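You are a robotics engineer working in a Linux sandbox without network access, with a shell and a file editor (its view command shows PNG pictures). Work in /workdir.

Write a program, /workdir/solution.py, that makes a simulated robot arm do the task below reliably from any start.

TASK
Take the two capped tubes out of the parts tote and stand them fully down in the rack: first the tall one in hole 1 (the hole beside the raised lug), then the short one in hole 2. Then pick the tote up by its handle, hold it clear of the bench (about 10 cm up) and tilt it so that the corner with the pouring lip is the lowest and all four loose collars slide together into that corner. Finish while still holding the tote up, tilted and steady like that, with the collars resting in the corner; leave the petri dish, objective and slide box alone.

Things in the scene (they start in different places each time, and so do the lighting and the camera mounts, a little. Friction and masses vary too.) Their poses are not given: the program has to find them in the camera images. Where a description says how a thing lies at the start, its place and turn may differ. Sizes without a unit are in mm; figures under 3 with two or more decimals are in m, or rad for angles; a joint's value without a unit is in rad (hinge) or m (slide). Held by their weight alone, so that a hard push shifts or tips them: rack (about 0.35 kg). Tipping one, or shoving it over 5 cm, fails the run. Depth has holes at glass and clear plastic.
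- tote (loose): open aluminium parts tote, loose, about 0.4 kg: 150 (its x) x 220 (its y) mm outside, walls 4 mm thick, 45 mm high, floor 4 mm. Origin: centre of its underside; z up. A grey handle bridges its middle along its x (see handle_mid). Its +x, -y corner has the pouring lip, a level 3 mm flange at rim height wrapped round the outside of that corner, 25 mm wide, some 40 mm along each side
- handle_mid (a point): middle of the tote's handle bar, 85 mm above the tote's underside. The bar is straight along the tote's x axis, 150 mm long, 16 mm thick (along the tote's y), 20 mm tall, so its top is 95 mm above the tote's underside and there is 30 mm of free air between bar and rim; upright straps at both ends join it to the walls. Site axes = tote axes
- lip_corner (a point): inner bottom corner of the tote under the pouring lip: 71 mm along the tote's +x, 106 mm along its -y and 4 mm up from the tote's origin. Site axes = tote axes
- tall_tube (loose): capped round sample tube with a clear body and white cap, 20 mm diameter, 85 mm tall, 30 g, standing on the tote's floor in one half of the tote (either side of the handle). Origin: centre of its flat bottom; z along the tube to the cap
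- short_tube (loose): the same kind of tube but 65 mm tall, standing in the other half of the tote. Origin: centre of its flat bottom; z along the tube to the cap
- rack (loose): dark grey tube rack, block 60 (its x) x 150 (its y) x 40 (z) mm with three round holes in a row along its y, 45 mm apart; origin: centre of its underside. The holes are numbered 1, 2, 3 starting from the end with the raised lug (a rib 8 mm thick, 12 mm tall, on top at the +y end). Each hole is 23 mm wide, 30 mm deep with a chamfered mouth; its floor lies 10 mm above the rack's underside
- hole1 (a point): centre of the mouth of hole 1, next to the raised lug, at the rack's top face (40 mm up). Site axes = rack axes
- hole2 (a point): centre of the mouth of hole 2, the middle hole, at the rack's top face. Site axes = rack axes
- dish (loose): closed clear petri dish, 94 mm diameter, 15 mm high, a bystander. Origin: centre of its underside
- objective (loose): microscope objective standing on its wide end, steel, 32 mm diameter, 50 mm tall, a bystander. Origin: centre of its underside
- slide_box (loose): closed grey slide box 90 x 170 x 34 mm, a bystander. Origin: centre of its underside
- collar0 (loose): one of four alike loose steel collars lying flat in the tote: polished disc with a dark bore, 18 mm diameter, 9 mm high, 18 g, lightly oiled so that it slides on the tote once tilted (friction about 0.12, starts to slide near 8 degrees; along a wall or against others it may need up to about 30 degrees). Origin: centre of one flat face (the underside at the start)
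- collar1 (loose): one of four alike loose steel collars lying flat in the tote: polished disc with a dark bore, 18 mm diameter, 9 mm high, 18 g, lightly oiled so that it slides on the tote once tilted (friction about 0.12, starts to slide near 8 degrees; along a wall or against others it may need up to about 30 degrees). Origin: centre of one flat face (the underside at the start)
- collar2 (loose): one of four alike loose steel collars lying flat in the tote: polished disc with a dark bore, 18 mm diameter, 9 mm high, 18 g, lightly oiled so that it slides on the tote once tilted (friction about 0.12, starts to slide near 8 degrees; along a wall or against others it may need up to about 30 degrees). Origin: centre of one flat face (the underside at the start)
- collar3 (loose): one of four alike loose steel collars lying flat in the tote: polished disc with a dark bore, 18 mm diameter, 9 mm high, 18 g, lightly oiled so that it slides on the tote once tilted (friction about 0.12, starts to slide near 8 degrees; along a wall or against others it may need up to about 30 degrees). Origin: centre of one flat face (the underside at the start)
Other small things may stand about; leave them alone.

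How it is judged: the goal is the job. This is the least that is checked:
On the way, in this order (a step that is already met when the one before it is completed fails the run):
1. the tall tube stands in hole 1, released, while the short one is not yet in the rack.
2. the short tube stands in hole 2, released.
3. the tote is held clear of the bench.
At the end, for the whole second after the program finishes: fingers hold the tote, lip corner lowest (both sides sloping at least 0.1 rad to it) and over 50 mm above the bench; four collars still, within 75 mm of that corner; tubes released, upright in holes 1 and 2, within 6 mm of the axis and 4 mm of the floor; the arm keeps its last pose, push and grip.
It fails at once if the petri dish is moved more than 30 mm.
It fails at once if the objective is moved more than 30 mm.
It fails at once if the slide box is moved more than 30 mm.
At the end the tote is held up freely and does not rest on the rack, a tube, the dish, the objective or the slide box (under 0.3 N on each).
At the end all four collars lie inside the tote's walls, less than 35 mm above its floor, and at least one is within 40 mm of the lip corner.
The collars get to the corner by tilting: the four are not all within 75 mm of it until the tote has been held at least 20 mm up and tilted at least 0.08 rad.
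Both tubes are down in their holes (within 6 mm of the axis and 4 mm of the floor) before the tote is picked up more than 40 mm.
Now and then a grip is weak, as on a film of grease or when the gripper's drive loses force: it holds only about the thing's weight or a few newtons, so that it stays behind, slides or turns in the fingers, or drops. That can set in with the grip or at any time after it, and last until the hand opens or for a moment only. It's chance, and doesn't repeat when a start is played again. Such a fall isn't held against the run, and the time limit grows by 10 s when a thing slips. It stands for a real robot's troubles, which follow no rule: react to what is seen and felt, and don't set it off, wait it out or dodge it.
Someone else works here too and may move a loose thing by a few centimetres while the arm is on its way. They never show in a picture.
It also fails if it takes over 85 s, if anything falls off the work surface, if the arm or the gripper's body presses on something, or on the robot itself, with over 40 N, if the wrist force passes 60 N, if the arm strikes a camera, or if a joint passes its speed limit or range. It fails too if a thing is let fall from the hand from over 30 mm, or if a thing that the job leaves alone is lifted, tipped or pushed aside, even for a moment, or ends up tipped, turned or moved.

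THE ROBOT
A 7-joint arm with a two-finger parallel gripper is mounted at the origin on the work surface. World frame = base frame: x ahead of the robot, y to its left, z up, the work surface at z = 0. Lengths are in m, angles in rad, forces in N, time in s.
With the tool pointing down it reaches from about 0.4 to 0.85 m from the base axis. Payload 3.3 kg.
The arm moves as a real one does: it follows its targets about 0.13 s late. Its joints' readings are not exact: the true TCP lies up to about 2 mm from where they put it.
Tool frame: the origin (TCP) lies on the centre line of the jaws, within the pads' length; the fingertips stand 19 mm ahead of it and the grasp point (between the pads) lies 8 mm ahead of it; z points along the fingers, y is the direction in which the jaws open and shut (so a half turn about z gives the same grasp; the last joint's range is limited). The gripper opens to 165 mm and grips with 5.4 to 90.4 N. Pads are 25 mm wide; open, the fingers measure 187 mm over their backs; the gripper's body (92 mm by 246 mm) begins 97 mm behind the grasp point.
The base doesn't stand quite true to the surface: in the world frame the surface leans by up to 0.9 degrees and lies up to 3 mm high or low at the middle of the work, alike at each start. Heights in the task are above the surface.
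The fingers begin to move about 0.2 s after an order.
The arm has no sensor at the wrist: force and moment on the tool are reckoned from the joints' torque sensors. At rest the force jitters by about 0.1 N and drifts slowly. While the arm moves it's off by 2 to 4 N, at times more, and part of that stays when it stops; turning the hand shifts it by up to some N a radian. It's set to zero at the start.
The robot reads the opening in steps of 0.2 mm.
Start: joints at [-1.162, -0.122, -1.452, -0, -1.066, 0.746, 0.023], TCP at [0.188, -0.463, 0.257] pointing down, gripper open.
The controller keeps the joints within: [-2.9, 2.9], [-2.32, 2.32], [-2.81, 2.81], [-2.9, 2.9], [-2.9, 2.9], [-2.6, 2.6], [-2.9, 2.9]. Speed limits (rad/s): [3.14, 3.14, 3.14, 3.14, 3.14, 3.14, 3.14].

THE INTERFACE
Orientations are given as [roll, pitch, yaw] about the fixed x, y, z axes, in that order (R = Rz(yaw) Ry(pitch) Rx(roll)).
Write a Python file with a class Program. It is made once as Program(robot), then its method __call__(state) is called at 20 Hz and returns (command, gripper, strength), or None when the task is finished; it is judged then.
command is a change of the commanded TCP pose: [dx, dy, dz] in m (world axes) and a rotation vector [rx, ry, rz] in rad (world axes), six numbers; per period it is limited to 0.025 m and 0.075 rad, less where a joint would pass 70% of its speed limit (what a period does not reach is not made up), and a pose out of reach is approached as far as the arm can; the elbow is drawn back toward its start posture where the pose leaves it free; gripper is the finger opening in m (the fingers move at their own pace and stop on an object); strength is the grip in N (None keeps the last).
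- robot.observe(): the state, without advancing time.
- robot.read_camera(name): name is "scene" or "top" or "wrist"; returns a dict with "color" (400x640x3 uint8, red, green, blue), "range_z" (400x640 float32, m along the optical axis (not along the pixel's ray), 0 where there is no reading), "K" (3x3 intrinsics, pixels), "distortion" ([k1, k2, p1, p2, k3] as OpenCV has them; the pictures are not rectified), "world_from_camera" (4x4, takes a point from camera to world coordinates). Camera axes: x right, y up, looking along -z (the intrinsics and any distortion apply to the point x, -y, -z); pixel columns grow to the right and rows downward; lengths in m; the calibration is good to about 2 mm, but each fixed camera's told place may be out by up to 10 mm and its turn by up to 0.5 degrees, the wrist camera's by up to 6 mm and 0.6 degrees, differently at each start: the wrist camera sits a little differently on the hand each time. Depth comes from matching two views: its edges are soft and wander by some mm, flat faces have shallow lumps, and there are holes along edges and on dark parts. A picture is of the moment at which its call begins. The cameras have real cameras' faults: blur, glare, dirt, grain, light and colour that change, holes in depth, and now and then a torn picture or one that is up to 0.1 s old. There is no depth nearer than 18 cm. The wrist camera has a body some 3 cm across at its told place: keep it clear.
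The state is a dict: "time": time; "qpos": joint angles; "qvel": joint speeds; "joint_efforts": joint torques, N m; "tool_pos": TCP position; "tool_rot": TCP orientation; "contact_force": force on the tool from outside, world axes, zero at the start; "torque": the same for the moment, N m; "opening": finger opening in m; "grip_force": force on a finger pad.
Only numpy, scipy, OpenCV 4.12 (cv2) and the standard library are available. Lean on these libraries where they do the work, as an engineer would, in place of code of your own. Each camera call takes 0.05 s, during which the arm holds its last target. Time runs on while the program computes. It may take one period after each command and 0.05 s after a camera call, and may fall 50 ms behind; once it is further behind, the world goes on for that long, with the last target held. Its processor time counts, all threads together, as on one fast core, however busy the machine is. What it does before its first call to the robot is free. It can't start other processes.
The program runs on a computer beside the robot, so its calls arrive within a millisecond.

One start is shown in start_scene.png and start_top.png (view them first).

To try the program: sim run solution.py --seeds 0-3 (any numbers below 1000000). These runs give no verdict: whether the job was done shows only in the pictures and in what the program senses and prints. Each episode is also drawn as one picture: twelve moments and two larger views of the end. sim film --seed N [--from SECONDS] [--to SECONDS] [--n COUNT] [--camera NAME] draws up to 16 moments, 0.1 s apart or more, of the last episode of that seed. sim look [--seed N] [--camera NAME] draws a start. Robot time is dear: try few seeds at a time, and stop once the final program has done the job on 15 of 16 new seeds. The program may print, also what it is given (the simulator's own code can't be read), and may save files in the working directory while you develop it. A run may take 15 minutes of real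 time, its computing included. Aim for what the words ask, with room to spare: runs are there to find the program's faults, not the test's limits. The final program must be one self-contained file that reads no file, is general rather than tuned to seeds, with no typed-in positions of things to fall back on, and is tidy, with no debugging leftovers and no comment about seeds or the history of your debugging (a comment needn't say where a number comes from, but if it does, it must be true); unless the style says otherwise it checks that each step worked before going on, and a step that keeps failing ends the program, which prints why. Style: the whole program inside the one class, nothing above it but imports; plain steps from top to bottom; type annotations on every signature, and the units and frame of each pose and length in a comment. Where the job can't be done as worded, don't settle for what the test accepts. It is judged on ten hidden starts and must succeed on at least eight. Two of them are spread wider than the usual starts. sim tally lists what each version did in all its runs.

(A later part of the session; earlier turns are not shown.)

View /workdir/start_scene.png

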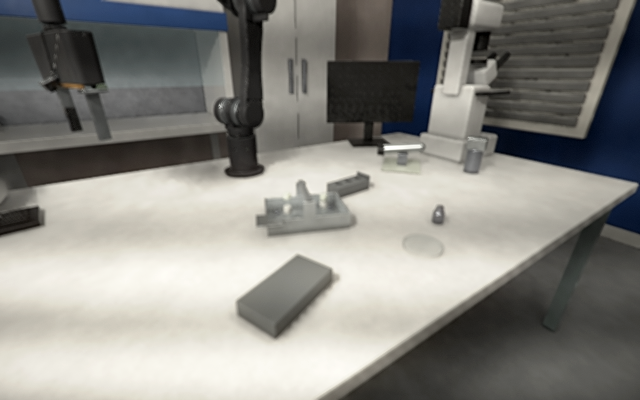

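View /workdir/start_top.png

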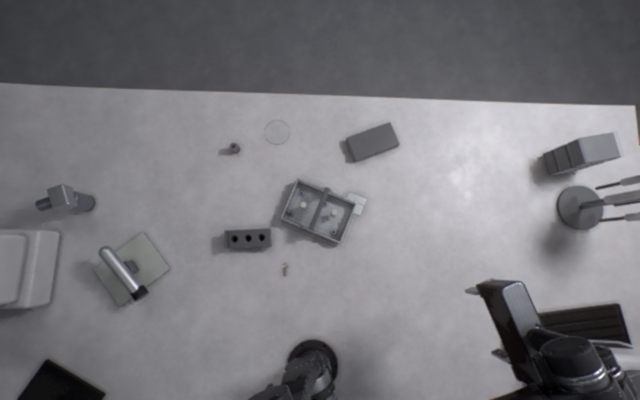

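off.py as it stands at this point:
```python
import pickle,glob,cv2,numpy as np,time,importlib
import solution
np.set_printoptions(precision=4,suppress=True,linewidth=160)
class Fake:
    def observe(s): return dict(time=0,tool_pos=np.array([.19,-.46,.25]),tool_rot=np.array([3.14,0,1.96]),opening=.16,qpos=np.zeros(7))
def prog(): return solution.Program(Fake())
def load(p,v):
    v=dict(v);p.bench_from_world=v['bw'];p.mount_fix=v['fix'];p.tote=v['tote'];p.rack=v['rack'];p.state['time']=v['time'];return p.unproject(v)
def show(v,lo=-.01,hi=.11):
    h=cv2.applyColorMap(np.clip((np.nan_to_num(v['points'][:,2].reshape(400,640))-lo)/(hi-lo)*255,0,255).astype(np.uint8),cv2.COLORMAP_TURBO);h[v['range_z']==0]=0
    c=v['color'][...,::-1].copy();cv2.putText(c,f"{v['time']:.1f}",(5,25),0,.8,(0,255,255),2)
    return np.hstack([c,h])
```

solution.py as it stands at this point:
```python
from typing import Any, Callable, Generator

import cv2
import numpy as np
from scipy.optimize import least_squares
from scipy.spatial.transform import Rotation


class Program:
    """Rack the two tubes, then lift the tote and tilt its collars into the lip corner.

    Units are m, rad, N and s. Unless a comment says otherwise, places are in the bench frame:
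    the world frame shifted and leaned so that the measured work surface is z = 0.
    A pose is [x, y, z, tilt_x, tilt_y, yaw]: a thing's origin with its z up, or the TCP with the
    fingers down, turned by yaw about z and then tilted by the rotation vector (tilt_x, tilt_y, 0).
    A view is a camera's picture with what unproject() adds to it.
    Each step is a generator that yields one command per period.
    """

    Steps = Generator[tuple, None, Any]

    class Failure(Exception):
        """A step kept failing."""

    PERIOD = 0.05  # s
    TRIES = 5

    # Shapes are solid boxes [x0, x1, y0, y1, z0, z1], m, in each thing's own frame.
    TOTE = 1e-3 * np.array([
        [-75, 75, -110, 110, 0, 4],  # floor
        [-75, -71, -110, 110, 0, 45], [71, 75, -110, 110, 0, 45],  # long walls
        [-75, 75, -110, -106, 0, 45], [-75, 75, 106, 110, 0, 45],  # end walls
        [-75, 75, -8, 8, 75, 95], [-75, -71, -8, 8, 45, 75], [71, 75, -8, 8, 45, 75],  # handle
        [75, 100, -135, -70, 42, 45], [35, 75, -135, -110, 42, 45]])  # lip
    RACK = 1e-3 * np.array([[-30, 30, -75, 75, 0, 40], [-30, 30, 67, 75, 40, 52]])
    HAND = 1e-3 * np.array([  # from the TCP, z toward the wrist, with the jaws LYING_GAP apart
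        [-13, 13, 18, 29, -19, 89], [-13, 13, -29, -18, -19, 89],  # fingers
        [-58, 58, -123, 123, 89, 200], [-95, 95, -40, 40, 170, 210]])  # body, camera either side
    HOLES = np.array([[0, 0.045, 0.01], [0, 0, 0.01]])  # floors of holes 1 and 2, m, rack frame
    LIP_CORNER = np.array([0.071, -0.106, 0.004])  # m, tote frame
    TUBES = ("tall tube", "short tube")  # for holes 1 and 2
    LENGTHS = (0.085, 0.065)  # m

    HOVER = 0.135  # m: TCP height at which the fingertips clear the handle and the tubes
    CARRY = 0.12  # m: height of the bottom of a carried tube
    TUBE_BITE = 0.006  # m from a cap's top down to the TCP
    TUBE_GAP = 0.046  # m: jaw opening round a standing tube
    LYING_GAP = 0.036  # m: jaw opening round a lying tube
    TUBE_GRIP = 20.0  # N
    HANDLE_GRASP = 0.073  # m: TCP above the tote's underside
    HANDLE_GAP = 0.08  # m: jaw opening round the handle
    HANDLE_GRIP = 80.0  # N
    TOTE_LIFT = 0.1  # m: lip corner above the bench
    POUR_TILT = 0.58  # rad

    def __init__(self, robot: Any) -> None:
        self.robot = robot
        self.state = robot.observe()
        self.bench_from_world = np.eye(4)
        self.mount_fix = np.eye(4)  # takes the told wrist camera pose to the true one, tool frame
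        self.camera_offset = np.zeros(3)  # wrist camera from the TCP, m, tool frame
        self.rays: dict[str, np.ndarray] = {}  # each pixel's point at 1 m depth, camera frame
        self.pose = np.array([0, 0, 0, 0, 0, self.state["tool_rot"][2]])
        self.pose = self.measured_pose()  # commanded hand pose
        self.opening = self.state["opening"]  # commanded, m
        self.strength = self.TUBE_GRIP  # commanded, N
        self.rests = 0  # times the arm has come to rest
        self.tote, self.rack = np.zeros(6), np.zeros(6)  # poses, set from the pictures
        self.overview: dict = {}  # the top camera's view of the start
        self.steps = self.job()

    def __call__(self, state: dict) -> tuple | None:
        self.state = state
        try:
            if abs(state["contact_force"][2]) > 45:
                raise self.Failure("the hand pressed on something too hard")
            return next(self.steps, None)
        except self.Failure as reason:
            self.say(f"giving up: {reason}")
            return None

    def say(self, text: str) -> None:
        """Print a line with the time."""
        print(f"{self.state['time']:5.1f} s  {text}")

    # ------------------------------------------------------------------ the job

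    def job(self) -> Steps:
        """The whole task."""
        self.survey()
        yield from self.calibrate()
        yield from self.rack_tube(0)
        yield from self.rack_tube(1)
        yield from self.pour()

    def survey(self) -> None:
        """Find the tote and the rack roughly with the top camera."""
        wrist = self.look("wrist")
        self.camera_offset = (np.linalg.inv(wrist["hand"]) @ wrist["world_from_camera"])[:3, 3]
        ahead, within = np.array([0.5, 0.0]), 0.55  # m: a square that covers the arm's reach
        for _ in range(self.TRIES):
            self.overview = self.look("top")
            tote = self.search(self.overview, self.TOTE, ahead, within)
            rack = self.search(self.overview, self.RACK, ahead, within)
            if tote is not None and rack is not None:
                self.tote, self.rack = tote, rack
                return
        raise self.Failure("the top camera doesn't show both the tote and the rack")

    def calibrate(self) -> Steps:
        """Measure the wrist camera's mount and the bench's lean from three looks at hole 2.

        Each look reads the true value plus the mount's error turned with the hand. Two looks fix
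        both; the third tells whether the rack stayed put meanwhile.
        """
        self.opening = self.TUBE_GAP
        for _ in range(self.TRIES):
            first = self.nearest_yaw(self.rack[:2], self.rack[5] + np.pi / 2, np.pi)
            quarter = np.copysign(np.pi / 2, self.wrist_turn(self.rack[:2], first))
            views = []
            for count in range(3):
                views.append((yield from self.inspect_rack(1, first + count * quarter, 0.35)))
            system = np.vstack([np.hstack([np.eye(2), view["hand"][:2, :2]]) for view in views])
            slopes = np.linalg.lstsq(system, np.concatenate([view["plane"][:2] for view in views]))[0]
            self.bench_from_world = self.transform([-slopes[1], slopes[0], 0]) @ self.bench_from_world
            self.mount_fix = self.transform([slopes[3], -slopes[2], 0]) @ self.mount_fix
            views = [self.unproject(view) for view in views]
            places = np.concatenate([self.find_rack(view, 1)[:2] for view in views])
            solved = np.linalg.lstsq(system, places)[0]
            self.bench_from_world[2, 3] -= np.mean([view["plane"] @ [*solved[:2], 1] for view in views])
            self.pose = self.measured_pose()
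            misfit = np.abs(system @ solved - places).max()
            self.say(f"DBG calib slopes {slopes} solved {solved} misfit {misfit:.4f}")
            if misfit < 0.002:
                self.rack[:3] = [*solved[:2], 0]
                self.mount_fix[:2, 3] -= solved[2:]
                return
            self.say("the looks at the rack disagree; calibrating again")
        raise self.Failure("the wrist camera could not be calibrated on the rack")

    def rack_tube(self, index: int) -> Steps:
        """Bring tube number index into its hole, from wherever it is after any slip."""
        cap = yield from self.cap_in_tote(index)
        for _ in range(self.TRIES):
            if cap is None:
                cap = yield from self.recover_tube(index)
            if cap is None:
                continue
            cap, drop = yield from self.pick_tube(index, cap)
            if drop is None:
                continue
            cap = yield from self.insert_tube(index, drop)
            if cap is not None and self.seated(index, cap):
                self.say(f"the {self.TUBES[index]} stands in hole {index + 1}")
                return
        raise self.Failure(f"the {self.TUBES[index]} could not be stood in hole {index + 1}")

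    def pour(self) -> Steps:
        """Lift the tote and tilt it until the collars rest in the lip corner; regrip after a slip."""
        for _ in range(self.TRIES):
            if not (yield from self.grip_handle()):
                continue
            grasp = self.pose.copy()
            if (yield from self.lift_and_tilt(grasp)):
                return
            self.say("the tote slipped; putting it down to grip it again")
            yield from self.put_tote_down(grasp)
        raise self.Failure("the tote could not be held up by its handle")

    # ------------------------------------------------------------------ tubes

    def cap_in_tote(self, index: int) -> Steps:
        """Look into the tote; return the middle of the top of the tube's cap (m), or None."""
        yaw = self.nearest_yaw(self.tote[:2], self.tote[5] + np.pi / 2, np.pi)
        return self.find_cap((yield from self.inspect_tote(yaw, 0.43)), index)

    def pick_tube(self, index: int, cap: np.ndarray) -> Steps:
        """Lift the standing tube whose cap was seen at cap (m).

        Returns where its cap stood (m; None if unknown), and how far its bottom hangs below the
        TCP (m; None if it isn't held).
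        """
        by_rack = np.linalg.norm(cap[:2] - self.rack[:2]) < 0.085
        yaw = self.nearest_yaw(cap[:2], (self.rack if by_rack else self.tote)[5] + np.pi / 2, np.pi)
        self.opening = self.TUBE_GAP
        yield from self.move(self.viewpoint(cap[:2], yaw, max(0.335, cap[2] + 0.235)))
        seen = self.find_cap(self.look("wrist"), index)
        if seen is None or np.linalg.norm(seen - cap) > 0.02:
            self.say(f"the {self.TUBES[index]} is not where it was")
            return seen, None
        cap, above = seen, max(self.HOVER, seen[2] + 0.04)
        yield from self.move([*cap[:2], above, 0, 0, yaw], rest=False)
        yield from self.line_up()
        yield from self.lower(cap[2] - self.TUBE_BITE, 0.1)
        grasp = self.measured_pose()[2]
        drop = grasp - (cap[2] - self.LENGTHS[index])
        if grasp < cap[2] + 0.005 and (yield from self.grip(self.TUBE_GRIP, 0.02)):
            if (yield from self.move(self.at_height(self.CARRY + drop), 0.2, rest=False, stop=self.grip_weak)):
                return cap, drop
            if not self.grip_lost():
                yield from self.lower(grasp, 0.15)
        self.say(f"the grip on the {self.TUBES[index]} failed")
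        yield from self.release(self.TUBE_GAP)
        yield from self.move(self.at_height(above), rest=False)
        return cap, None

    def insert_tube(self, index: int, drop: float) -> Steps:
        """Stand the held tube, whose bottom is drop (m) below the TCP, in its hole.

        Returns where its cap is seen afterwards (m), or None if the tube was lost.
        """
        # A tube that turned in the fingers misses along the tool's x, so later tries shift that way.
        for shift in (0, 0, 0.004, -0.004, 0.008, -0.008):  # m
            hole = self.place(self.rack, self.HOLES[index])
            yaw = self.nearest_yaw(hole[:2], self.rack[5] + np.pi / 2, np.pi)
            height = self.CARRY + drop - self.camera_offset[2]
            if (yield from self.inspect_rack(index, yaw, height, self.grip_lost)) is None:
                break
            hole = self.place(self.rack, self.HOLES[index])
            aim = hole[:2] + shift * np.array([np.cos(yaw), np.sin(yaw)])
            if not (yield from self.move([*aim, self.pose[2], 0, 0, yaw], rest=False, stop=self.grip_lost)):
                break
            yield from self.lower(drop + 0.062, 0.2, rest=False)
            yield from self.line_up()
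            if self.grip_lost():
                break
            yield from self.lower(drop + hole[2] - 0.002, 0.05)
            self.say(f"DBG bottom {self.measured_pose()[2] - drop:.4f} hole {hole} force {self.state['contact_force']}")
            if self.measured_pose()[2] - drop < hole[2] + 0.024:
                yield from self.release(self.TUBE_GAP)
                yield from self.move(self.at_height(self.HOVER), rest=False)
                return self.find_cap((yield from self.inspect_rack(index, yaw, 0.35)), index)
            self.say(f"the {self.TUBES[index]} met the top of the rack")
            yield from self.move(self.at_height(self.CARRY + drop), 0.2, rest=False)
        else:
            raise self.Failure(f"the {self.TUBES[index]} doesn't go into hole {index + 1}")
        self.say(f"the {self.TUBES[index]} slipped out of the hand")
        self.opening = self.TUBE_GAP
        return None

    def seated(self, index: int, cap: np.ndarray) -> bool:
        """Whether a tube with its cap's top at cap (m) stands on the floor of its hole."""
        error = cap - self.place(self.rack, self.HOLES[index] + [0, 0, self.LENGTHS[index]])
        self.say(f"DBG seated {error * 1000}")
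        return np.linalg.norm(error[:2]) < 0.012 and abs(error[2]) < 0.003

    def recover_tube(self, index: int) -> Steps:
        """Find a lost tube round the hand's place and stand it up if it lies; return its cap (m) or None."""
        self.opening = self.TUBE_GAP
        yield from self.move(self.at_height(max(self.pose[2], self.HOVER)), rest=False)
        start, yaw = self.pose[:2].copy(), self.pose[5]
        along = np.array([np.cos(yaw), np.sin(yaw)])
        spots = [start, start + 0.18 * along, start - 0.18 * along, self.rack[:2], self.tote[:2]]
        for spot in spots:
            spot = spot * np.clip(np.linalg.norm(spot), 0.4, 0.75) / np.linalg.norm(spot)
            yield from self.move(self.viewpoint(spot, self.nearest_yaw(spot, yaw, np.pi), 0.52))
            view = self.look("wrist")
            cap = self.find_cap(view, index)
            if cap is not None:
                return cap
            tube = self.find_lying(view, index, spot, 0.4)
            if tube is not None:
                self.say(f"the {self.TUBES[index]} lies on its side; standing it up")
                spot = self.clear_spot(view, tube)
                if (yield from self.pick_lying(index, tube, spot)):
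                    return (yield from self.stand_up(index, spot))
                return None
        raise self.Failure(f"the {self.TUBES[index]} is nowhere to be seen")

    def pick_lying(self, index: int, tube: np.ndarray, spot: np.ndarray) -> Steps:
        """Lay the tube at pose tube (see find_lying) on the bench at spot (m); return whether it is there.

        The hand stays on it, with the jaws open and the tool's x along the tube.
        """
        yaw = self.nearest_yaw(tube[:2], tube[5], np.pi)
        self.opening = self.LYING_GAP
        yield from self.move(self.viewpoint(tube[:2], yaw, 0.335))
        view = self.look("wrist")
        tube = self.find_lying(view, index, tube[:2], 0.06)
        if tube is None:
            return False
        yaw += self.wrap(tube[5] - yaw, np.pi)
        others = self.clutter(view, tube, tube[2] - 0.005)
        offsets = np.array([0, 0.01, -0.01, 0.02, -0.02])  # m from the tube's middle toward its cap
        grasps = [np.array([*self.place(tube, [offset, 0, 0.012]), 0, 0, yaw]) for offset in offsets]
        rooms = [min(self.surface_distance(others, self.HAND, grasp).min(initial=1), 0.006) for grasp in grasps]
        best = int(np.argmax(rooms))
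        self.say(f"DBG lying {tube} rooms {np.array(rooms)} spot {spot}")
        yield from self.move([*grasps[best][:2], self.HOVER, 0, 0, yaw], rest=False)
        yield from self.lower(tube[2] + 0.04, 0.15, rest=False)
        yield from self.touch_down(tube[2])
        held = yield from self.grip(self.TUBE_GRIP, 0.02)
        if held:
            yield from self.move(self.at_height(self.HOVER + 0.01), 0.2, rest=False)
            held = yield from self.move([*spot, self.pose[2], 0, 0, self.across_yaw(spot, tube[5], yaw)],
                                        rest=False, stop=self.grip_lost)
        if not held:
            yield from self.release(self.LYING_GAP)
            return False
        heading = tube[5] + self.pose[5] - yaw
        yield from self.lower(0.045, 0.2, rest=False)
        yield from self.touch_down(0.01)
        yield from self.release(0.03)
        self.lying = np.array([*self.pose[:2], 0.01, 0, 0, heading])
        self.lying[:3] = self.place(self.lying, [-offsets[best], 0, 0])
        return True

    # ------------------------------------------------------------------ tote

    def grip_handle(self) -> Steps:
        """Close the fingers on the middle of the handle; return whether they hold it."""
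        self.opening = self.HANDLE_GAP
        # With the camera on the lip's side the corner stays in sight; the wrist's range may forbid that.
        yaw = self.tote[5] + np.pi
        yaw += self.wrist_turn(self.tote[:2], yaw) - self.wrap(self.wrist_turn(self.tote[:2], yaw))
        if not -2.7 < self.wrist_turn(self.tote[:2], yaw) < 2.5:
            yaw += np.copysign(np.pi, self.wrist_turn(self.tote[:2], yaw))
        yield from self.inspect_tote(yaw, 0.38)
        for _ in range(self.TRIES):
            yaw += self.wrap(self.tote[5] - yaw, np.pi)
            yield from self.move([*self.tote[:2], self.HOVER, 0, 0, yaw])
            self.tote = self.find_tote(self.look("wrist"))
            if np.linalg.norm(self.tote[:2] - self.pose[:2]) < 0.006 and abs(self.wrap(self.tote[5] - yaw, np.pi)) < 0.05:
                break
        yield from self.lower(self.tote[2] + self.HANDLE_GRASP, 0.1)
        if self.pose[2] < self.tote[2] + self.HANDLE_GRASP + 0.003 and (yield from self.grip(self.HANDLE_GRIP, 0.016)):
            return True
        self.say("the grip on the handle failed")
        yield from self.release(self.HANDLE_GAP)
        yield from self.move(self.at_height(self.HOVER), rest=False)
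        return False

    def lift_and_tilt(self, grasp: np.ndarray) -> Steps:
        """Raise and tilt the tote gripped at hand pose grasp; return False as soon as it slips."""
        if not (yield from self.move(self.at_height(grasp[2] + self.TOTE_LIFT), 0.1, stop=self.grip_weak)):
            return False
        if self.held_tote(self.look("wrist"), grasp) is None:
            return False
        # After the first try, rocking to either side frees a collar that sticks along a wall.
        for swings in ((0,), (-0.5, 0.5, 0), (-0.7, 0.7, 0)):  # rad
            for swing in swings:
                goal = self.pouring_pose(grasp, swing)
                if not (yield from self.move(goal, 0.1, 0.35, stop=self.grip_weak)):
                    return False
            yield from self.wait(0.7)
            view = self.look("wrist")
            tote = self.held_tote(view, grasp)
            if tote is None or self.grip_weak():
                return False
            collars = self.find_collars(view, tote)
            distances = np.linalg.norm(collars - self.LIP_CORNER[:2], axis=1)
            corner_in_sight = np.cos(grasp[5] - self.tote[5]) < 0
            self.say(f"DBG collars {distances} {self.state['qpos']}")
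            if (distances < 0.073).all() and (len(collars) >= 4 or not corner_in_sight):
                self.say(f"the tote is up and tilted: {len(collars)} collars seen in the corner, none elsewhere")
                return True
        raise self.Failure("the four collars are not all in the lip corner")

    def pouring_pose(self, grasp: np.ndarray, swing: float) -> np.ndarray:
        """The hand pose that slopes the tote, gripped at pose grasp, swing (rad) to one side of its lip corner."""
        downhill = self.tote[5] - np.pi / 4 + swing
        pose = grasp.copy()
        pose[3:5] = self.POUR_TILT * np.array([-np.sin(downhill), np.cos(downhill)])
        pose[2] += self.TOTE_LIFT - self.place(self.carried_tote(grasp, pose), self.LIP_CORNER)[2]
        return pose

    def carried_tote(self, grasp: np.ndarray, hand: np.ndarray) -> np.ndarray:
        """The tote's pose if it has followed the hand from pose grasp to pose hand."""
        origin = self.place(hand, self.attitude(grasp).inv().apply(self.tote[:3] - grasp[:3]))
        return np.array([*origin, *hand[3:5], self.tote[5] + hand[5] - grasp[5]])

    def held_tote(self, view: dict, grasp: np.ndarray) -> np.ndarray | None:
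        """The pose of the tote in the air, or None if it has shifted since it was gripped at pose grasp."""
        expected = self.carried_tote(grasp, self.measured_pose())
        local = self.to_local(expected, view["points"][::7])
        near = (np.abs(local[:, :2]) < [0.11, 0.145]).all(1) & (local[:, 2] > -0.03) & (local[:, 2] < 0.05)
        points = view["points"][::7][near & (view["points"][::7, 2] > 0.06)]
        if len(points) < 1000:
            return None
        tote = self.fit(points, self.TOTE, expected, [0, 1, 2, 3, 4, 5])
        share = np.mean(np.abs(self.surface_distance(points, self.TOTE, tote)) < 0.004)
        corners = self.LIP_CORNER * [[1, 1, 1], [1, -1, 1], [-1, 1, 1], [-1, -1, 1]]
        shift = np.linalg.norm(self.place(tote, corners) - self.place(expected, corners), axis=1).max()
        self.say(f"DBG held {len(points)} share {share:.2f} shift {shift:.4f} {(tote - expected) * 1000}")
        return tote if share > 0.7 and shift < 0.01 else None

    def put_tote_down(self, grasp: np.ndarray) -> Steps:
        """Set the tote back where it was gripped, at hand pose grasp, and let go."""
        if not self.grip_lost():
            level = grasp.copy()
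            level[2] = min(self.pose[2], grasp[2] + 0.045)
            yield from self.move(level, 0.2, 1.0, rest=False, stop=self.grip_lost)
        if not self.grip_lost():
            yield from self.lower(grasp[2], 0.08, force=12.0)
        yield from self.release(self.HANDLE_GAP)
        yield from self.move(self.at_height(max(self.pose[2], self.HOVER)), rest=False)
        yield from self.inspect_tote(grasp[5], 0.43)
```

```bash
cd /workdir; python3 - <<'E'
s=open('solution.py').read()
# ---- calibration
a=s.index("            views = []\n"); b=s.index("            misfit = np.abs(system")
s=s[:a]+'''            views, holes = [], []  # holes: m, camera frame, homogeneous
            for count in range(3):
                views.append((yield from self.inspect_rack(1, first + count * quarter, 0.35)))
                holes.append(np.linalg.solve(views[-1]["pose"], [*self.place(self.rack, self.HOLES[1]), 1]))
            lag = self.pose - self.measured_pose()
            system = np.vstack([np.hstack([np.eye(2), view["hand"][:2, :2]]) for view in views])
            slopes = np.linalg.lstsq(system, np.concatenate([view["plane"][:2] for view in views]))[0]
            self.bench_from_world = self.transform([-slopes[1], slopes[0], 0]) @ self.bench_from_world
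            self.mount_fix = self.transform([slopes[3], -slopes[2], 0]) @ self.mount_fix
            views = [self.unproject(view) for view in views]
            places = np.concatenate([(view["pose"] @ hole)[:2] for view, hole in zip(views, holes)])
            solved = np.linalg.lstsq(system, places)[0]  # m: the hole, then the mount's error
            self.bench_from_world[2, 3] -= np.mean([view["plane"] @ [*solved[:2], 1] for view in views])
            self.pose = self.measured_pose() + lag
'''+s[b:]
s=s.replace('''                spot = self.clear_spot(view, tube)
                if (yield from self.pick_lying(index, tube, spot)):
                    return (yield from self.stand_up(index, spot))
                return None
''','''                tube = yield from self.lay_out(index, tube, self.clear_spot(view, tube))
                return None if tube is None else (yield from self.stand_up(index, tube))
''')
a=s.index("    def pick_lying("); b=s.index("    # ------------------------------------------------------------------ tote")
s=s[:a]+'''    def lay_out(self, index: int, tube: np.ndarray, spot: np.ndarray) -> Steps:
        """Move the tube lying at pose tube to spot (m), square to the arm, where the hand has room to lean.

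        Returns its new pose, with the open jaws still round it, or None if that failed.
        """
        yaw = self.nearest_yaw(tube[:2], tube[5], np.pi)
        self.opening = self.LYING_GAP
        yield from self.move(self.viewpoint(tube[:2], yaw, 0.335))
        view = self.look("wrist")
        tube = self.find_lying(view, index, tube[:2], 0.06)
        if tube is None:
            return None
        yaw += self.wrap(tube[5] - yaw, np.pi)
        others = self.clutter(view, tube, tube[2] - 0.005)
        offsets = (0, 0.01, -0.01, 0.02, -0.02)  # m from the tube's middle toward its cap
        grasps = [np.array([*self.place(tube, [offset, 0, 0.012]), 0, 0, yaw]) for offset in offsets]
        best = np.argmax([self.surface_distance(others, self.HAND, grasp).min(initial=0.005) for grasp in grasps])
        self.say(f"DBG lying {tube} best {best} {self.surface_distance(others, self.HAND, grasps[best]).min(initial=1):.4f} spot {spot}")
        yield from self.move([*grasps[best][:2], self.HOVER, 0, 0, yaw], rest=False)
        yield from self.lower(tube[2] + 0.036, 0.15, rest=False)
        yield from self.touch_down(tube[2] + 0.002)
        held = yield from self.grip(self.TUBE_GRIP, 0.02)
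        if held:
            across = self.nearest_yaw(spot, np.arctan2(spot[1], spot[0]) + np.pi / 2, np.pi)
            yield from self.move(self.at_height(self.HOVER), 0.2, rest=False)
            held = yield from self.move([*spot, self.HOVER, 0, 0, across], rest=False, stop=self.grip_lost)
        if not held:
            yield from self.release(self.LYING_GAP)
            return None
        yield from self.lower(0.04, 0.2, rest=False)
        yield from self.touch_down(0.011)
        yield from self.release(0.03)
        laid = np.array([*self.pose[:2], 0.01, 0, 0, tube[5] + self.pose[5] - yaw])
        laid[:3] = self.place(laid, [-offsets[best], 0, 0])
        return laid

    def stand_up(self, index: int, tube: np.ndarray) -> Steps:
        """Grip the tube lying at pose tube with the hand leaning 45 degrees and swing it upright.

        Returns where its cap then stands (m), or None if it was lost.
        """
        length, yaw = self.LENGTHS[index], self.pose[5]
        drop = length - 0.012  # m along the tube from its bottom to the TCP
        xy = self.place(tube, [drop - length / 2, 0, 0])[:2]
        lean = np.pi / 4 * np.array([-np.sin(tube[5]), np.cos(tube[5])])
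        yield from self.move([*xy, 0.036, *lean, yaw], 0.1, 0.9)
        yield from self.touch_down(0.014)
        held = yield from self.grip(self.TUBE_GRIP, 0.02)
        if held:
            yield from self.move(self.at_height(drop + 0.016), 0.2, rest=False)
            held = yield from self.move([*xy, drop + 0.016, *-lean, yaw], 0.1, 1.0, stop=self.grip_lost)
        if held:
            yield from self.lower(drop - 0.012, 0.04)
        yield from self.release(self.TUBE_GAP)
        yield from self.move(self.at_height(self.HOVER + 0.015), 0.25, rest=False)
        return np.array([*self.place(tube, [drop - length / 2 + 0.014, 0, 0])[:2], length]) if held else None

    def clear_spot(self, view: dict, tube: np.ndarray) -> np.ndarray:
        """The place (m) nearest the lying tube where the hand can lean to either side without touching anything."""
        others = np.vstack([self.clutter(view, tube, 0.006), self.clutter(self.overview, tube, 0.02)])
        best, best_cost = tube[:2], np.inf
        for radius in (0.46, 0.53, 0.6, 0.67):
            for bearing in np.arange(-1.0, 0.81, 0.08):
                outward = np.array([np.cos(bearing), np.sin(bearing)])
                spot = radius * outward
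                near = others[np.linalg.norm(others[:, :2] - spot, axis=1) < 0.3]
                poses = [np.array([*spot, 0.025, *(lean * outward), bearing + np.pi / 2]) for lean in (-0.8, 0.8)]
                room = min(self.surface_distance(near, self.HAND, pose).min(initial=0.06) for pose in poses)
                cost = np.linalg.norm(spot - tube[:2]) - 30 * room
                if cost < best_cost:
                    best, best_cost = spot, cost
        return best

'''+s[b:]
s=s.replace('''        for _ in range(self.TRIES):
            yaw += self.wrap(self.tote[5] - yaw, np.pi)
            yield from self.move([*self.tote[:2], self.HOVER, 0, 0, yaw])
            self.tote = self.find_tote(self.look("wrist"))
            if np.linalg.norm(self.tote[:2] - self.pose[:2]) < 0.006 and abs(self.wrap(self.tote[5] - yaw, np.pi)) < 0.05:
                break
''','''        yaw += self.wrap(self.tote[5] - yaw, np.pi)
        yield from self.move([*self.tote[:2], self.HOVER, 0, 0, yaw])
        seen = self.find_tote(self.look("wrist"))
        self.say(f"DBG hover {seen} {self.tote}")
        if seen is None or np.linalg.norm(seen[:2] - self.tote[:2]) > 0.008:
            self.say("the tote is not where it was")
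            return False
''')
a=s.index("            collars = self.find_collars(view, tote)"); b=s.index('        raise self.Failure("the four collars')
s=s[:a]+'''            count, farthest = self.find_collars(view, tote)
            corner_in_sight = np.cos(grasp[5] - self.tote[5]) < 0
            self.say(f"DBG collars {count} {farthest:.4f} {corner_in_sight} {self.state['qpos']}")
            if farthest < 0.074 and (count >= 4 or not corner_in_sight):
                self.say(f"the tote is up and tilted: {count} collars seen in the corner, none elsewhere")
                return True
'''+s[b:]
s+='''
    # ------------------------------------------------------------------ geometry

    @staticmethod
    def wrap(angle: float, period: float = 2 * np.pi) -> float:
        """The angle (rad) brought within half a period (rad) of zero."""
        return (angle + period / 2) % period - period / 2

    @staticmethod
    def transform(rotation_vector: Any) -> np.ndarray:
        """A rotation vector (rad) as a 4x4 transform."""
        matrix = np.eye(4)
        matrix[:3, :3] = Rotation.from_rotvec(rotation_vector).as_matrix()
        return matrix

    @staticmethod
    def attitude(pose: np.ndarray) -> Rotation:
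        """The tilt and yaw of a pose as one rotation."""
        return Rotation.from_rotvec([pose[3], pose[4], 0]) * Rotation.from_rotvec([0, 0, pose[5]])

    def place(self, pose: np.ndarray, local: Any) -> np.ndarray:
        """Points (m) taken from the frame of a thing at pose to the bench frame."""
        return self.attitude(pose).apply(local) + pose[:3]

    def to_local(self, pose: np.ndarray, points: np.ndarray) -> np.ndarray:
        """Points (m) taken from the bench frame to the frame of a thing at pose."""
        return (points - pose[:3]) @ self.attitude(pose).as_matrix()

    def surface_distance(self, points: np.ndarray, boxes: np.ndarray, pose: np.ndarray) -> np.ndarray:
        """Signed distance (m) from each point (m) to the boxes at pose."""
        local = self.to_local(pose, points)[:, None]
        beyond = np.maximum(boxes[:, 0::2] - local, local - boxes[:, 1::2])
        return (np.linalg.norm(np.maximum(beyond, 0), axis=2) + np.minimum(beyond.max(2), 0)).min(1)

    def world_from_tool(self) -> np.ndarray:
        """The measured tool pose, 4x4, m, world frame."""
        hand = self.transform(Rotation.from_euler("xyz", self.state["tool_rot"]).as_rotvec())
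        hand[:3, 3] = self.state["tool_pos"]
        return hand

    def measured_pose(self) -> np.ndarray:
        """The measured hand pose, with its yaw on the same turn as the commanded one."""
        hand = self.bench_from_world @ self.world_from_tool()
        tilt = Rotation.align_vectors(hand[:3, 2], [0, 0, -1])[0]
        heading = tilt.inv().apply(hand[:3, 0])
        yaw = self.pose[5] + self.wrap(np.arctan2(heading[1], heading[0]) - self.pose[5])
        return np.array([*hand[:3, 3], *tilt.as_rotvec()[:2], yaw])

    @staticmethod
    def wrist_turn(xy: np.ndarray, yaw: Any) -> Any:
        """The last joint's angle (rad) with the hand pointing down over xy (m) at yaw (rad)."""
        return np.arctan2(xy[1], xy[0]) + np.pi - yaw

    def nearest_yaw(self, xy: np.ndarray, yaw: float, period: float) -> float:
        """Of the yaws whole periods (rad) from yaw, the nearest one that the wrist can take over xy (m)."""
        options = yaw + period * np.arange(-6, 7)
        turns = self.wrist_turn(xy, options)
        excess = np.maximum(np.abs(turns) - 2.4, 0)
        return options[np.argmin(100 * excess + np.abs(options - self.pose[5]))]

    def viewpoint(self, xy: np.ndarray, yaw: float, height: float) -> np.ndarray:
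        """The hand pose at yaw (rad) that puts the wrist camera at height (m) straight over xy (m)."""
        offset = Rotation.from_euler("xyz", [np.pi, 0, yaw]).apply(self.camera_offset)
        return np.array([*([*xy, height] - offset), 0, 0, yaw])

    def at_height(self, height: float) -> np.ndarray:
        """The commanded hand pose with its z changed to height (m)."""
        return np.array([*self.pose[:2], height, *self.pose[3:]])

    # ------------------------------------------------------------------ arm and gripper

    def step_to(self, pose: np.ndarray) -> tuple:
        """The command that takes the arm's target to this hand pose."""
        to_world = self.bench_from_world[:3, :3].T
        shift = pose[:3] - self.pose[:3]
        turn = (self.attitude(pose) * self.attitude(self.pose).inv()).as_rotvec()
        self.pose = pose
        return np.r_[to_world @ shift, to_world @ turn], self.opening, self.strength

    def wait(self, seconds: float) -> Steps:
        """Hold the arm's target."""
        for _ in range(round(seconds / self.PERIOD)):
            yield self.step_to(self.pose)

    def move(self, goal: Any, speed: float = 0.42, spin: float = 1.4, rest: bool = True,
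             stop: Callable[[], bool] | None = None) -> Steps:
        """Go to hand pose goal along an arc round the base, within speed (m/s) and spin (rad/s).

        Returns False, with the path broken off, as soon as stop() holds.
        """
        start, goal = self.pose, np.array(goal, float)
        ends = np.array([start[:2], goal[:2]])
        radii, bearings = np.linalg.norm(ends, axis=1), np.arctan2(ends[:, 1], ends[:, 0])
        length = np.linalg.norm([np.ptp(radii), np.ptp(bearings) * radii.max(), goal[2] - start[2]])
        cruise = max(length / speed, np.linalg.norm((goal - start)[3:]) / spin, self.PERIOD)  # s
        ramp = min(0.5, np.sqrt(0.7 * cruise))  # s
        window = np.hanning(int(np.ceil(ramp / self.PERIOD)) + 2)[1:-1]
        progress = np.cumsum(np.convolve(np.ones(int(np.ceil(cruise / self.PERIOD))), window))
        for share in progress / progress[-1]:
            pose = start + share * (goal - start)
            bearing = np.interp(share, [0, 1], bearings)
            pose[:2] = np.interp(share, [0, 1], radii) * np.array([np.cos(bearing), np.sin(bearing)])
            yield self.step_to(pose)
            if stop is not None and stop():
                return False
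        if rest:
            yield from self.come_to_rest()
        return stop is None or not stop()

    def come_to_rest(self) -> Steps:
        """Wait until the arm is still, then bring the idea of its target into step with where it is."""
        yield from self.wait(0.2)
        for _ in range(10):
            if np.abs(self.state["qvel"]).max() < 0.015:
                break
            yield from self.wait(self.PERIOD)
        goal, error = self.pose, self.measured_pose() - self.pose
        if np.linalg.norm(error[:3]) > 0.008 or np.linalg.norm(error[3:]) > 0.025:
            self.say(f"DBG cut short {error}")
            self.pose = goal + error  # the controller cut a command short
            yield from self.move(goal, rest=False)
            yield from self.wait(0.4)
        else:
            self.rests += 1  # a running mean, as the joints hunt a little round their targets
            self.pose = goal + max(1 / self.rests, 0.2) * error

    def line_up(self) -> Steps:
        """Wait until the TCP is within a millimetre of the vertical through its target."""
        goal = self.pose
        yield from self.come_to_rest()
        yield self.step_to(goal)
        for _ in range(16):
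            if np.linalg.norm((self.measured_pose() - goal)[:2]) < 0.001:
                break
            yield from self.wait(self.PERIOD)

    def lower(self, height: float, speed: float, force: float = 7.0, rest: bool = True) -> Steps:
        """Go straight down to TCP height (m) at speed (m/s), stopping early at a push back of force (N)."""
        limit = self.state["contact_force"][2] + force

        def touching() -> bool:
            return self.state["contact_force"][2] > limit

        if not (yield from self.move(self.at_height(height), speed, rest=False, stop=touching)):
            yield self.step_to(self.at_height(min(self.measured_pose()[2], self.pose[2] + 0.024)))
        if rest:
            yield from self.wait(0.15)

    def touch_down(self, height: float) -> Steps:
        """Creep toward TCP height (m) until the fingertips touch, then back off by 2 mm."""
        yield from self.lower(height, 0.035, 5.0)
        yield self.step_to(self.at_height(self.measured_pose()[2] + 0.002))

    def grip(self, strength: float, width: float) -> Steps:
        """Close with strength (N); return whether the fingers press on something of this width (m)."""
        self.opening, self.strength = 0.0, strength
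        for _ in range(24):
            yield from self.wait(self.PERIOD)
            if self.state["grip_force"] > 0.9 * strength or self.grip_lost():
                break
        yield from self.wait(0.15)
        return abs(self.state["opening"] - width) < 0.004 and not self.grip_weak()

    def release(self, opening: float) -> Steps:
        """Open the jaws to opening (m)."""
        self.opening = opening
        for _ in range(20):
            yield from self.wait(self.PERIOD)
            if self.state["opening"] > opening - 0.005:
                break

    def grip_lost(self) -> bool:
        """Whether the jaws have shut on nothing."""
        return self.state["opening"] < 0.011

    def grip_weak(self) -> bool:
        """Whether the jaws hold nothing, or press with much less than the force ordered."""
        return self.grip_lost() or self.state["grip_force"] < 0.35 * self.strength

    # ------------------------------------------------------------------ looking

    def inspect_tote(self, yaw: float, height: float) -> Steps:
        """Update the tote's pose from camera height (m) over it, at hand yaw (rad); return the view."""
        for _ in range(self.TRIES):
            aim = self.tote[:2]
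            yield from self.move(self.viewpoint(aim, yaw, height))
            view = self.look("wrist")
            tote = self.find_tote(view)
            if tote is None:
                height += 0.04
                continue
            self.tote = tote
            if np.linalg.norm(tote[:2] - aim) < 0.025:
                return view
        raise self.Failure("the wrist camera doesn't show the tote")

    def inspect_rack(self, index: int, yaw: float, height: float, stop: Callable[[], bool] | None = None) -> Steps:
        """Update the rack's pose from camera height (m) straight over a hole, at hand yaw (rad).

        Returns the view, or None if stop() came to hold on the way.
        """
        for _ in range(self.TRIES):
            aim = self.place(self.rack, self.HOLES[index])[:2]
            if not (yield from self.move(self.viewpoint(aim, yaw, height), stop=stop)):
                return None
            view = self.look("wrist")
            rack = self.find_rack(view, index)
            if rack is None:
                height += 0.04
                continue
            self.rack = rack
            if np.linalg.norm(self.place(rack, self.HOLES[index])[:2] - aim) < 0.02:
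                return view
        raise self.Failure("the wrist camera doesn't show the rack")

    def look(self, camera: str) -> dict:
        """A view made of the per-pixel median of three pictures, which removes grain and a torn one."""
        shots = [self.robot.read_camera(camera) for _ in range(3)]
        self.state = self.robot.observe()
        view = dict(shots[1], camera=camera, hand=self.world_from_tool())
        for key in ("color", "range_z"):
            a, b, c = (shot[key] for shot in shots)
            view[key] = np.maximum(np.minimum(a, b), np.minimum(np.maximum(a, b), c))
        return self.unproject(view)

    def unproject(self, view: dict) -> dict:
        """Add to a picture the camera's "pose" (4x4), its "points" and the bench "plane" that it sees.

        The points (m) are one per pixel, NaN in holes and on soft edges; z = plane . (x, y, 1).
        """
        depth, camera = view["range_z"], view["world_from_camera"]
        if view["camera"] not in self.rays:
            pixels = np.indices(depth.shape, np.float32)[::-1].reshape(2, -1).T
            flat = cv2.undistortPoints(pixels[:, None].copy(), view["K"], np.array(view["distortion"]))[:, 0]
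            self.rays[view["camera"]] = np.c_[flat[:, 0], -flat[:, 1], -np.ones(len(flat), np.float32)]
        if view["camera"] == "wrist":
            camera = view["hand"] @ self.mount_fix @ np.linalg.inv(view["hand"]) @ camera
        camera = self.bench_from_world @ camera
        kernel = np.ones((3, 3), np.uint8)
        jump = cv2.dilate(depth, kernel) - cv2.erode(np.where(depth > 0, depth, np.inf), kernel)
        ranges = np.where((depth > 0) & (jump < 0.05 * depth), depth, np.nan).reshape(-1, 1)
        points = cv2.transform((self.rays[view["camera"]] * ranges)[:, None], camera[:3])[:, 0]
        sample = points[::23].astype(float)
        basis, plane = np.c_[sample[:, :2], np.ones(len(sample))], np.zeros(3)
        for band in (0.025, 0.012, 0.006, 0.003, 0.002, 0.002):  # m
            near = np.abs(sample[:, 2] - basis @ plane) < band
            if near.sum() > 300:
                plane = np.linalg.lstsq(basis[near], sample[near, 2])[0]
        return dict(view, pose=camera, points=points, plane=plane)

    def rectify(self, view: dict, image: np.ndarray, centre: np.ndarray, cells: int, cell: float) -> np.ndarray:
        """The image resampled on the level plane through centre (m), rows along y.

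        It reaches cells cells of size cell (m) to each side.
        """
        bench_from_grid = np.array([[cell, 0, centre[0] - cells * cell], [0, cell, centre[1] - cells * cell],
                                    [0, 0, centre[2]], [0, 0, 1]])
        warp = view["K"] @ np.diag([1, -1, -1]) @ np.linalg.inv(view["pose"])[:3] @ bench_from_grid
        straight = cv2.undistort(image.astype(np.float32), view["K"], np.array(view["distortion"]))
        return cv2.warpPerspective(straight, warp, (2 * cells + 1,) * 2, flags=cv2.INTER_LINEAR | cv2.WARP_INVERSE_MAP)

    @staticmethod
    def match(layers: np.ndarray, template: np.ndarray, centre: np.ndarray, cell: float) -> tuple[float, np.ndarray]:
        """The highest correlation, over all places and yaws, of a template with a map, and its pose.

        The map is a square round centre (m) with rows along y and cells of size cell (m).
        """
        reach = len(template) // 2
        best = (-np.inf, np.zeros(6))
        for degrees in range(0, 360, 6):
            turned = cv2.warpAffine(template, cv2.getRotationMatrix2D((reach, reach), -degrees, 1), template.shape[:2])
            _, score, _, spot = cv2.minMaxLoc(cv2.matchTemplate(layers, turned, cv2.TM_CCORR))
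            if score > best[0]:
                xy = centre + (np.array(spot) + reach - len(layers) // 2) * cell
                best = (score, np.array([*xy, 0, 0, 0, np.radians(degrees)]))
        return best

    def search(self, view: dict, boxes: np.ndarray, centre: np.ndarray, within: float) -> np.ndarray | None:
        """The pose, within (m) of centre (m), at which the boxes best explain the heights; None if they don't."""
        cell = 0.005  # m
        reach = int(np.hypot(np.abs(boxes[:, :2]).max(), np.abs(boxes[:, 2:4]).max()) / cell) + 3
        x, y = np.meshgrid(*[np.arange(-reach, reach + 1) * cell] * 2)
        model = np.zeros(x.shape, np.float32)
        for x0, x1, y0, y1, _, top in boxes + [-0.002, 0.002, -0.002, 0.002, 0, 0]:
            model = np.maximum(model, np.float32(top) * ((x > x0) & (x < x1) & (y > y0) & (y < y1)))
        region = cv2.dilate((model > 0).astype(np.float32), np.ones((7, 7), np.uint8))
        model = cv2.GaussianBlur(model, (0, 0), 1.2)
        heights, known = self.height_map(view, centre, round(within / cell) + reach, cell)
        # The squared height error over the region, as a correlation; an unseen cell counts as half wrong.
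        template = np.dstack([-region, 2 * model, -0.5 * model ** 2]) / (model ** 2).sum()
        score, pose = self.match(np.dstack([heights ** 2, heights, known]), template, centre, cell)
        self.say(f"DBG search {score:.2f}")
        return pose if score > 0.0 else None

    @staticmethod
    def height_map(view: dict, centre: np.ndarray, cells: int, cell: float) -> tuple[np.ndarray, np.ndarray]:
        """Smoothed heights (m) of low things, cells cells of size cell (m) round centre (m), and where they're known."""
        count, points = 2 * cells + 1, view["points"]
        points = points[(np.abs(points[:, 0] - centre[0]) < cells * cell) & (np.abs(points[:, 1] - centre[1]) < cells * cell)]
        rise = points[:, 2] - points[:, :2] @ view["plane"][:2] - view["plane"][2]
        keep = (rise > -0.03) & (rise < 0.105)
        column, row = ((points[keep, :2] - centre) * 2 / cell + count).astype(int).T
        tops = np.full((2 * count, 2 * count), -1.0)
        np.maximum.at(tops.ravel(), row * 2 * count + column, rise[keep])
        sums, hits = (cv2.resize(layer.astype(np.float32), (count, count), interpolation=cv2.INTER_AREA)
                      for layer in (tops * (tops > -1), tops > -1))
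        known = (hits > 0).astype(np.float32)
        return known * cv2.GaussianBlur(sums, (0, 0), 1.2) / (cv2.GaussianBlur(hits, (0, 0), 1.2) + 1e-6), known

    def fit(self, points: np.ndarray, boxes: np.ndarray, pose: np.ndarray, free: list[int]) -> np.ndarray:
        """The pose with its free entries adjusted so that the boxes meet the points (m) near them."""
        points = points[np.linalg.norm(points - pose[:3], axis=1) < 0.2]
        points = points[::len(points) // 3000 + 1]
        points = points[self.surface_distance(points, boxes, pose) < 0.012]
        points = points[::len(points) // 900 + 1]
        if len(points) < 50:
            return pose
        axes = np.diag([1, 1, 1, 10, 10, 10])[free]

        def distances(change: np.ndarray) -> np.ndarray:
            return self.surface_distance(points, boxes, pose + change @ axes)

        return pose + least_squares(distances, np.zeros(len(free)), loss="cauchy", f_scale=0.002,
                                    max_nfev=15, ftol=1e-4).x @ axes

    def find_tote(self, view: dict) -> np.ndarray | None:
        """The pose of the tote standing near its last known place, or None."""
        pose = self.search(view, self.TOTE, self.tote[:2], 0.12)
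        if pose is None:
            return None
        return self.fit(view["points"][view["points"][:, 2] > 0.02], self.TOTE, pose, [0, 1, 2, 5])

    def find_rack(self, view: dict, index: int) -> np.ndarray | None:
        """The pose of the rack near its last known place, made exact at one hole if that is empty; or None."""
        pose = self.search(view, self.RACK, self.rack[:2], 0.1)
        if pose is None:
            return None
        pose[5] = self.rack[5] + self.wrap(pose[5] - self.rack[5], np.pi)
        points = view["points"][view["points"][:, 2] > 0.015]
        x, y, z = self.to_local(pose, points).T
        top = np.median(z[(np.abs(x) < 0.025) & (np.abs(y) < 0.06) & (z < 0.07)])
        lug = y[(np.abs(x) < 0.03) & (np.abs(np.abs(y) - 0.071) < 0.012) & (np.abs(z - top - 0.012) < 0.004)]
        if (lug < 0).sum() > (lug > 0).sum() + 50:
            pose[5] += np.pi
        pose[2] = top - 0.04
        pose = self.fit(points, self.RACK, pose, [0, 1, 5])
        pose[:2] += self.hole_error(view, self.place(pose, self.HOLES[index]))
        return pose

    def hole_error(self, view: dict, floor: np.ndarray) -> np.ndarray:
        """How far (m) a hole's dark round floor lies from the place floor (m); zero if it doesn't show."""
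        cell, radius = 0.0004, 0.0115  # m
        rim, slack = 35, 22  # cells
        grey = self.rectify(view, cv2.cvtColor(view["color"], cv2.COLOR_RGB2GRAY), floor, rim + slack, cell)
        patch = cv2.GaussianBlur(np.log(grey + 10), (0, 0), 1.5)
        slope = np.dstack([cv2.Sobel(patch, cv2.CV_32F, 1, 0), cv2.Sobel(patch, cv2.CV_32F, 0, 1)])
        slope /= np.linalg.norm(slope, axis=2, keepdims=True) + 0.15
        offsets = np.dstack(np.meshgrid(*[np.arange(-rim, rim + 1) * cell] * 2))
        distance = np.linalg.norm(offsets, axis=2, keepdims=True) + 1e-9
        weight = np.exp(-0.5 * ((distance - radius) / 0.0007) ** 2)
        scores = cv2.matchTemplate(slope, (offsets / distance * weight / weight.sum()).astype(np.float32), cv2.TM_CCORR)
        if scores.max() < 0.5:
            self.say(f"DBG no hole {scores.max():.2f}")
            return np.zeros(2)
        peak = cv2.moments(np.maximum(scores - 0.9 * scores.max(), 0))
        return (np.array([peak["m10"], peak["m01"]]) / peak["m00"] - slack) * cell

    def find_cap(self, view: dict, index: int) -> np.ndarray | None:
        """The middle (m) of the top of the cap of this tube, standing anywhere in the view; or None."""
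        points = view["points"]
        rise = points[:, 2] - self.LENGTHS[index]
        level = ((rise > -0.007) & (rise < 0.045)).reshape(view["range_z"].shape).astype(np.uint8)
        count, labels = cv2.connectedComponents(cv2.morphologyEx(level, cv2.MORPH_OPEN, np.ones((3, 3), np.uint8)))
        caps = []
        for label in range(1, count):
            blob = points[labels.ravel() == label]
            top = np.percentile(blob[:, 2], 75)
            disc = blob[blob[:, 2] > top - 0.004]
            if len(disc) < 40:
                continue
            cap = np.array([*disc[:, :2].mean(0), top])
            radii = 2 * np.sqrt(np.linalg.eigvalsh(np.cov(disc[:, :2].T)))
            racked_before = any(np.linalg.norm((cap - hole)[:2]) < 0.02 for hole in self.place(self.rack, self.HOLES)[:index])
            apart = np.linalg.norm(points[:, :2] - cap[:2], axis=1)
            alongside = ((apart > 0.016) & (apart < 0.024) & (np.abs(points[:, 2] - top) < 0.003)).sum()
            if radii[0] > 0.005 and radii[1] < 0.013 and alongside < len(disc) / 4 and not racked_before:
                caps.append(cap)
        self.say(f"DBG caps {caps}")
        return caps[np.argmin([cap[2] for cap in caps])] if caps else None

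    def find_lying(self, view: dict, index: int, centre: np.ndarray, within: float) -> np.ndarray | None:
        """The pose of this tube lying within (m) of centre (m), origin at its middle, x toward its cap; or None.

        It shows as a strip of depth holes (its clear body) broken by its label and ended by its cap.
        """
        cell, reach, length = 0.002, 27, self.LENGTHS[index]  # m, cells, m
        along, across = np.meshgrid(*[np.arange(-reach, reach + 1) * cell] * 2)
        along += length / 2  # m from the bottom
        body = (np.abs(across) < 0.007) & (along > 0.001) & (along < length - 0.001)
        label, cap = body & (along > 0.031) & (along < 0.047), body & (along > length - 0.011)
        clear = body & ((along < 0.027) | ((along > 0.051) & (along < length - 0.015)))
        around = (np.abs(across) < 0.019) & (along > -0.009) & (along < length) & ((np.abs(across) > 0.011) | (along < -0.001))
        label, cap, clear, around = (part / part.sum() for part in (label, cap, clear, around))
        template = np.dstack([0.5 * clear - around, 0.25 * (label + cap) - 0.15 * around]).astype(np.float32)
        heights = view["points"][:, 2].reshape(view["range_z"].shape)
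        solid = (heights > 0.012) * np.where(heights < 0.064, 1, -1)
        layers = self.rectify(view, np.dstack([view["range_z"] == 0, solid]), np.array([*centre, 0.014]),
                              round(within / cell) + reach, cell)
        score, pose = self.match(layers, template, centre, cell)
        x, y, z = self.to_local(pose, view["points"]).T
        crest = z[(np.abs(x + length / 2 - 0.039) < 0.008) & (np.abs(y) < 0.008) & (z < 0.07)]
        self.say(f"DBG lying score {score:.2f} {pose}")
        if score < 0.68 or len(crest) < 10:
            return None
        pose[2] = np.percentile(crest, 80) - 0.01
        return pose

    def clutter(self, view: dict, tube: np.ndarray, above: float) -> np.ndarray:
        """Points (m) higher than above (m) on all things but the tube lying at pose tube, one per 8 mm."""
        points = view["points"]
        points = points[(points[:, 2] - points[:, :2] @ view["plane"][:2] - view["plane"][2] > above) & (points[:, 2] < 0.12)]
        points = points[(np.abs(self.to_local(tube, points)[:, :2]) > [0.05, 0.014]).any(1)]
        return points[np.unique(np.rint(points / 0.008) @ [1e6, 1e3, 1], return_index=True)[1]]

    def find_collars(self, view: dict, tote: np.ndarray) -> tuple[int, float]:
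        """How many collars show in the tote at pose tote, and the farthest one's distance (m) from the lip corner."""
        cell, corner = 0.002, self.LIP_CORNER[:2]  # m; m, tote frame
        local = self.to_local(tote, view["points"])
        local = local[(np.abs(local[:, :2]) < np.abs(corner) - 0.002).all(1) & (local[:, 2] < 0.026)]
        raised = local[local[:, 2] > np.median(local[:, 2]) + 0.0045, :2]
        edges = [np.arange(-side, side + cell / 2, cell) for side in np.abs(corner)]
        covered = (np.histogram2d(*raised.T, edges)[0] > 0).astype(np.float32)
        disc = cv2.getStructuringElement(cv2.MORPH_ELLIPSE, (7, 7)).astype(np.float32)
        share = cv2.filter2D(covered, -1, disc / disc.sum(), borderType=cv2.BORDER_CONSTANT)
        centres = (np.argwhere(share > 0.85) + 0.5) * cell - np.abs(corner)
        distances = np.linalg.norm(centres - corner, axis=1)
        centres, count = centres[np.argsort(distances)], 0
        while len(centres):
            centres, count = centres[np.linalg.norm(centres - centres[0], axis=1) > 0.0165], count + 1
        return count, distances.max(initial=0)
'''
open('solution.py','w').write(s)
E
cat > t2.py <<'E'
from off import *
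import re
p=prog()
runs=['214698964','214701426']+re.findall(r'run_(\d+)',open('out.txt').read())
for f in runs:
    log,views=pickle.load(open(f'data/run_{f}.pk','rb'));print('==',f)
    v=load(p,views[0]);t=time.process_time();print(p.search(v,p.TOTE,np.array([.5,0]),.55),p.search(v,p.RACK,np.array([.5,0]),.55),time.process_time()-t)
    v=load(p,views[-4]);print(p.find_tote(v)-views[-4]['tote'])
    def at(i):
        v=load(p,views[i]);s=min(log,key=lambda s:abs(s['time']-v['time']));p.state=dict(s);p.pose=s['cmd'];return v
    at(-3);g=p.pose.copy()
    p.held_tote(at(-2),g);v=at(-1);t=time.process_time();T=p.held_tote(v,g);print(p.find_collars(v,T),time.process_time()-t, np.cos(g[5]-p.tote[5]).round())
    v=at(-2);print(p.find_collars(v,p.held_tote(v,g)))
for f in ('215052003','215055642','215050329'):
    log,views=pickle.load(open(f'data/run_{f}.pk','rb'));print('==',f)
    for i,k in ((0,0),(3,0),(7,0),(7,1),(8,0),(-2,1),(-1,1)):
        v=load(p,views[i]);t=time.process_time();print(i,k,p.find_cap(v,k),r:=p.find_lying(v,k,v['pose'][:2,3],.4),time.process_time()-t)
        if r is not None and i in(7,-2):
            p.overview=p.unproject(views[0]);t=time.process_time();print('spot',p.clear_spot(v,r),time.process_time()-t)
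E
python3 t2.py
```

```text
== 214698964
  0.1 s  DBG search 0.30
  0.1 s  DBG search 0.45
[ 0.5    -0.16    0.      0.      0.      4.8171] [0.515  0.335  0.     0.     0.     0.4189] 1.0637557370000001
 41.4 s  DBG search 0.21
[-0.0008  0.0003  0.0031  0.      0.     -0.0008]
 45.1 s  DBG held 7993 share 0.98 shift 0.0013 [-0.9821 -0.2809  0.5783 -3.6246 -1.5077  2.4456]
 48.5 s  DBG held 8000 share 0.96 shift 0.0027 [-1.5672  1.4784  0.9485 -8.9235 -0.3682 -1.8609]
(3, np.float64(0.061660360037871974)) 0.09266091700000034 -1.0
 45.1 s  DBG held 7993 share 0.98 shift 0.0013 [-0.9821 -0.2809  0.5783 -3.6246 -1.5077  2.4456]
(1, np.float64(0.19262917743685665))
== 214701426
  0.1 s  DBG search 0.29
  0.1 s  DBG search 0.43
[ 0.405 -0.265  0.     0.     0.     5.236] [0.375 0.3   0.    0.    0.    0.   ] 1.233297651
 41.1 s  DBG search 0.29
[-0.0016 -0.0005 -0.0004  0.      0.      0.0002]
 44.8 s  DBG held 7564 share 0.97 shift 0.0022 [ 0.1456 -1.7297 -0.2954 -3.9247 -1.8793 -4.1156]
 48.1 s  DBG held 7588 share 0.96 shift 0.0021 [-1.5837  0.871  -0.0619 -9.488  -1.6313 -2.5456]
(4, np.float64(0.06760177512462229)) 0.08045664199999969 -1.0
 44.8 s  DBG held 7564 share 0.97 shift 0.0022 [ 0.1456 -1.7297 -0.2954 -3.9247 -1.8793 -4.1156]
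(2, np.float64(0.19612750954417385))
== 214790738
  0.1 s  DBG search 0.27
  0.1 s  DBG search 0.46
[ 0.525  -0.09    0.      0.      0.      6.0737] [0.605 0.18  0.    0.    0.    0.   ] 1.2351842040000003
 39.2 s  DBG search 0.29
[ 0.     -0.0005 -0.0001  0.      0.      0.0024]
 42.9 s  DBG held 7737 share 0.98 shift 0.0015 [ 0.4563 -0.6872 -1.064  -2.0132 -0.0487  0.0026]
 46.3 s  DBG held 7764 share 0.96 shift 0.0039 [-3.1857  0.1511 -0.3132 -4.4927 -1.4999 -6.6883]
(4, np.float64(0.06736467917239716)) 0.07861077000000005 -1.0
 42.9 s  DBG held 7737 share 0.98 shift 0.0015 [ 0.4563 -0.6872 -1.064  -2.0132 -0.0487  0.0026]
(1, np.float64(0.19912307751739877))
== 214796084
  0.1 s  DBG search 0.31
  0.1 s  DBG search 0.44
[ 0.53   -0.165   0.      0.      0.      2.1991] [0.48 0.31 0.   0.   0.   0.  ] 1.218291625
 41.5 s  DBG search 0.26
[ 0.0004 -0.0002  0.0001  0.      0.      0.0065]
Traceback (most recent call last):
  File "/workdir/t2.py", line 12, in <module>
    p.held_tote(at(-2),g);v=at(-1);t=time.process_time();T=p.held_tote(v,g);print(p.find_collars(v,T),time.process_time()-t, np.cos(g[5]-p.tote[5]).round())
                                                                                  ~~~~~~~~~~~~~~^^^^^
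  File "/workdir/solution.py", line 860, in find_collars
    local = self.to_local(tote, view["points"])
  File "/workdir/solution.py", line 459, in to_local
    return (points - pose[:3]) @ self.attitude(pose).as_matrix()
                     ~~~~^^^^
TypeError: 'NoneType' object is not subscriptable
```

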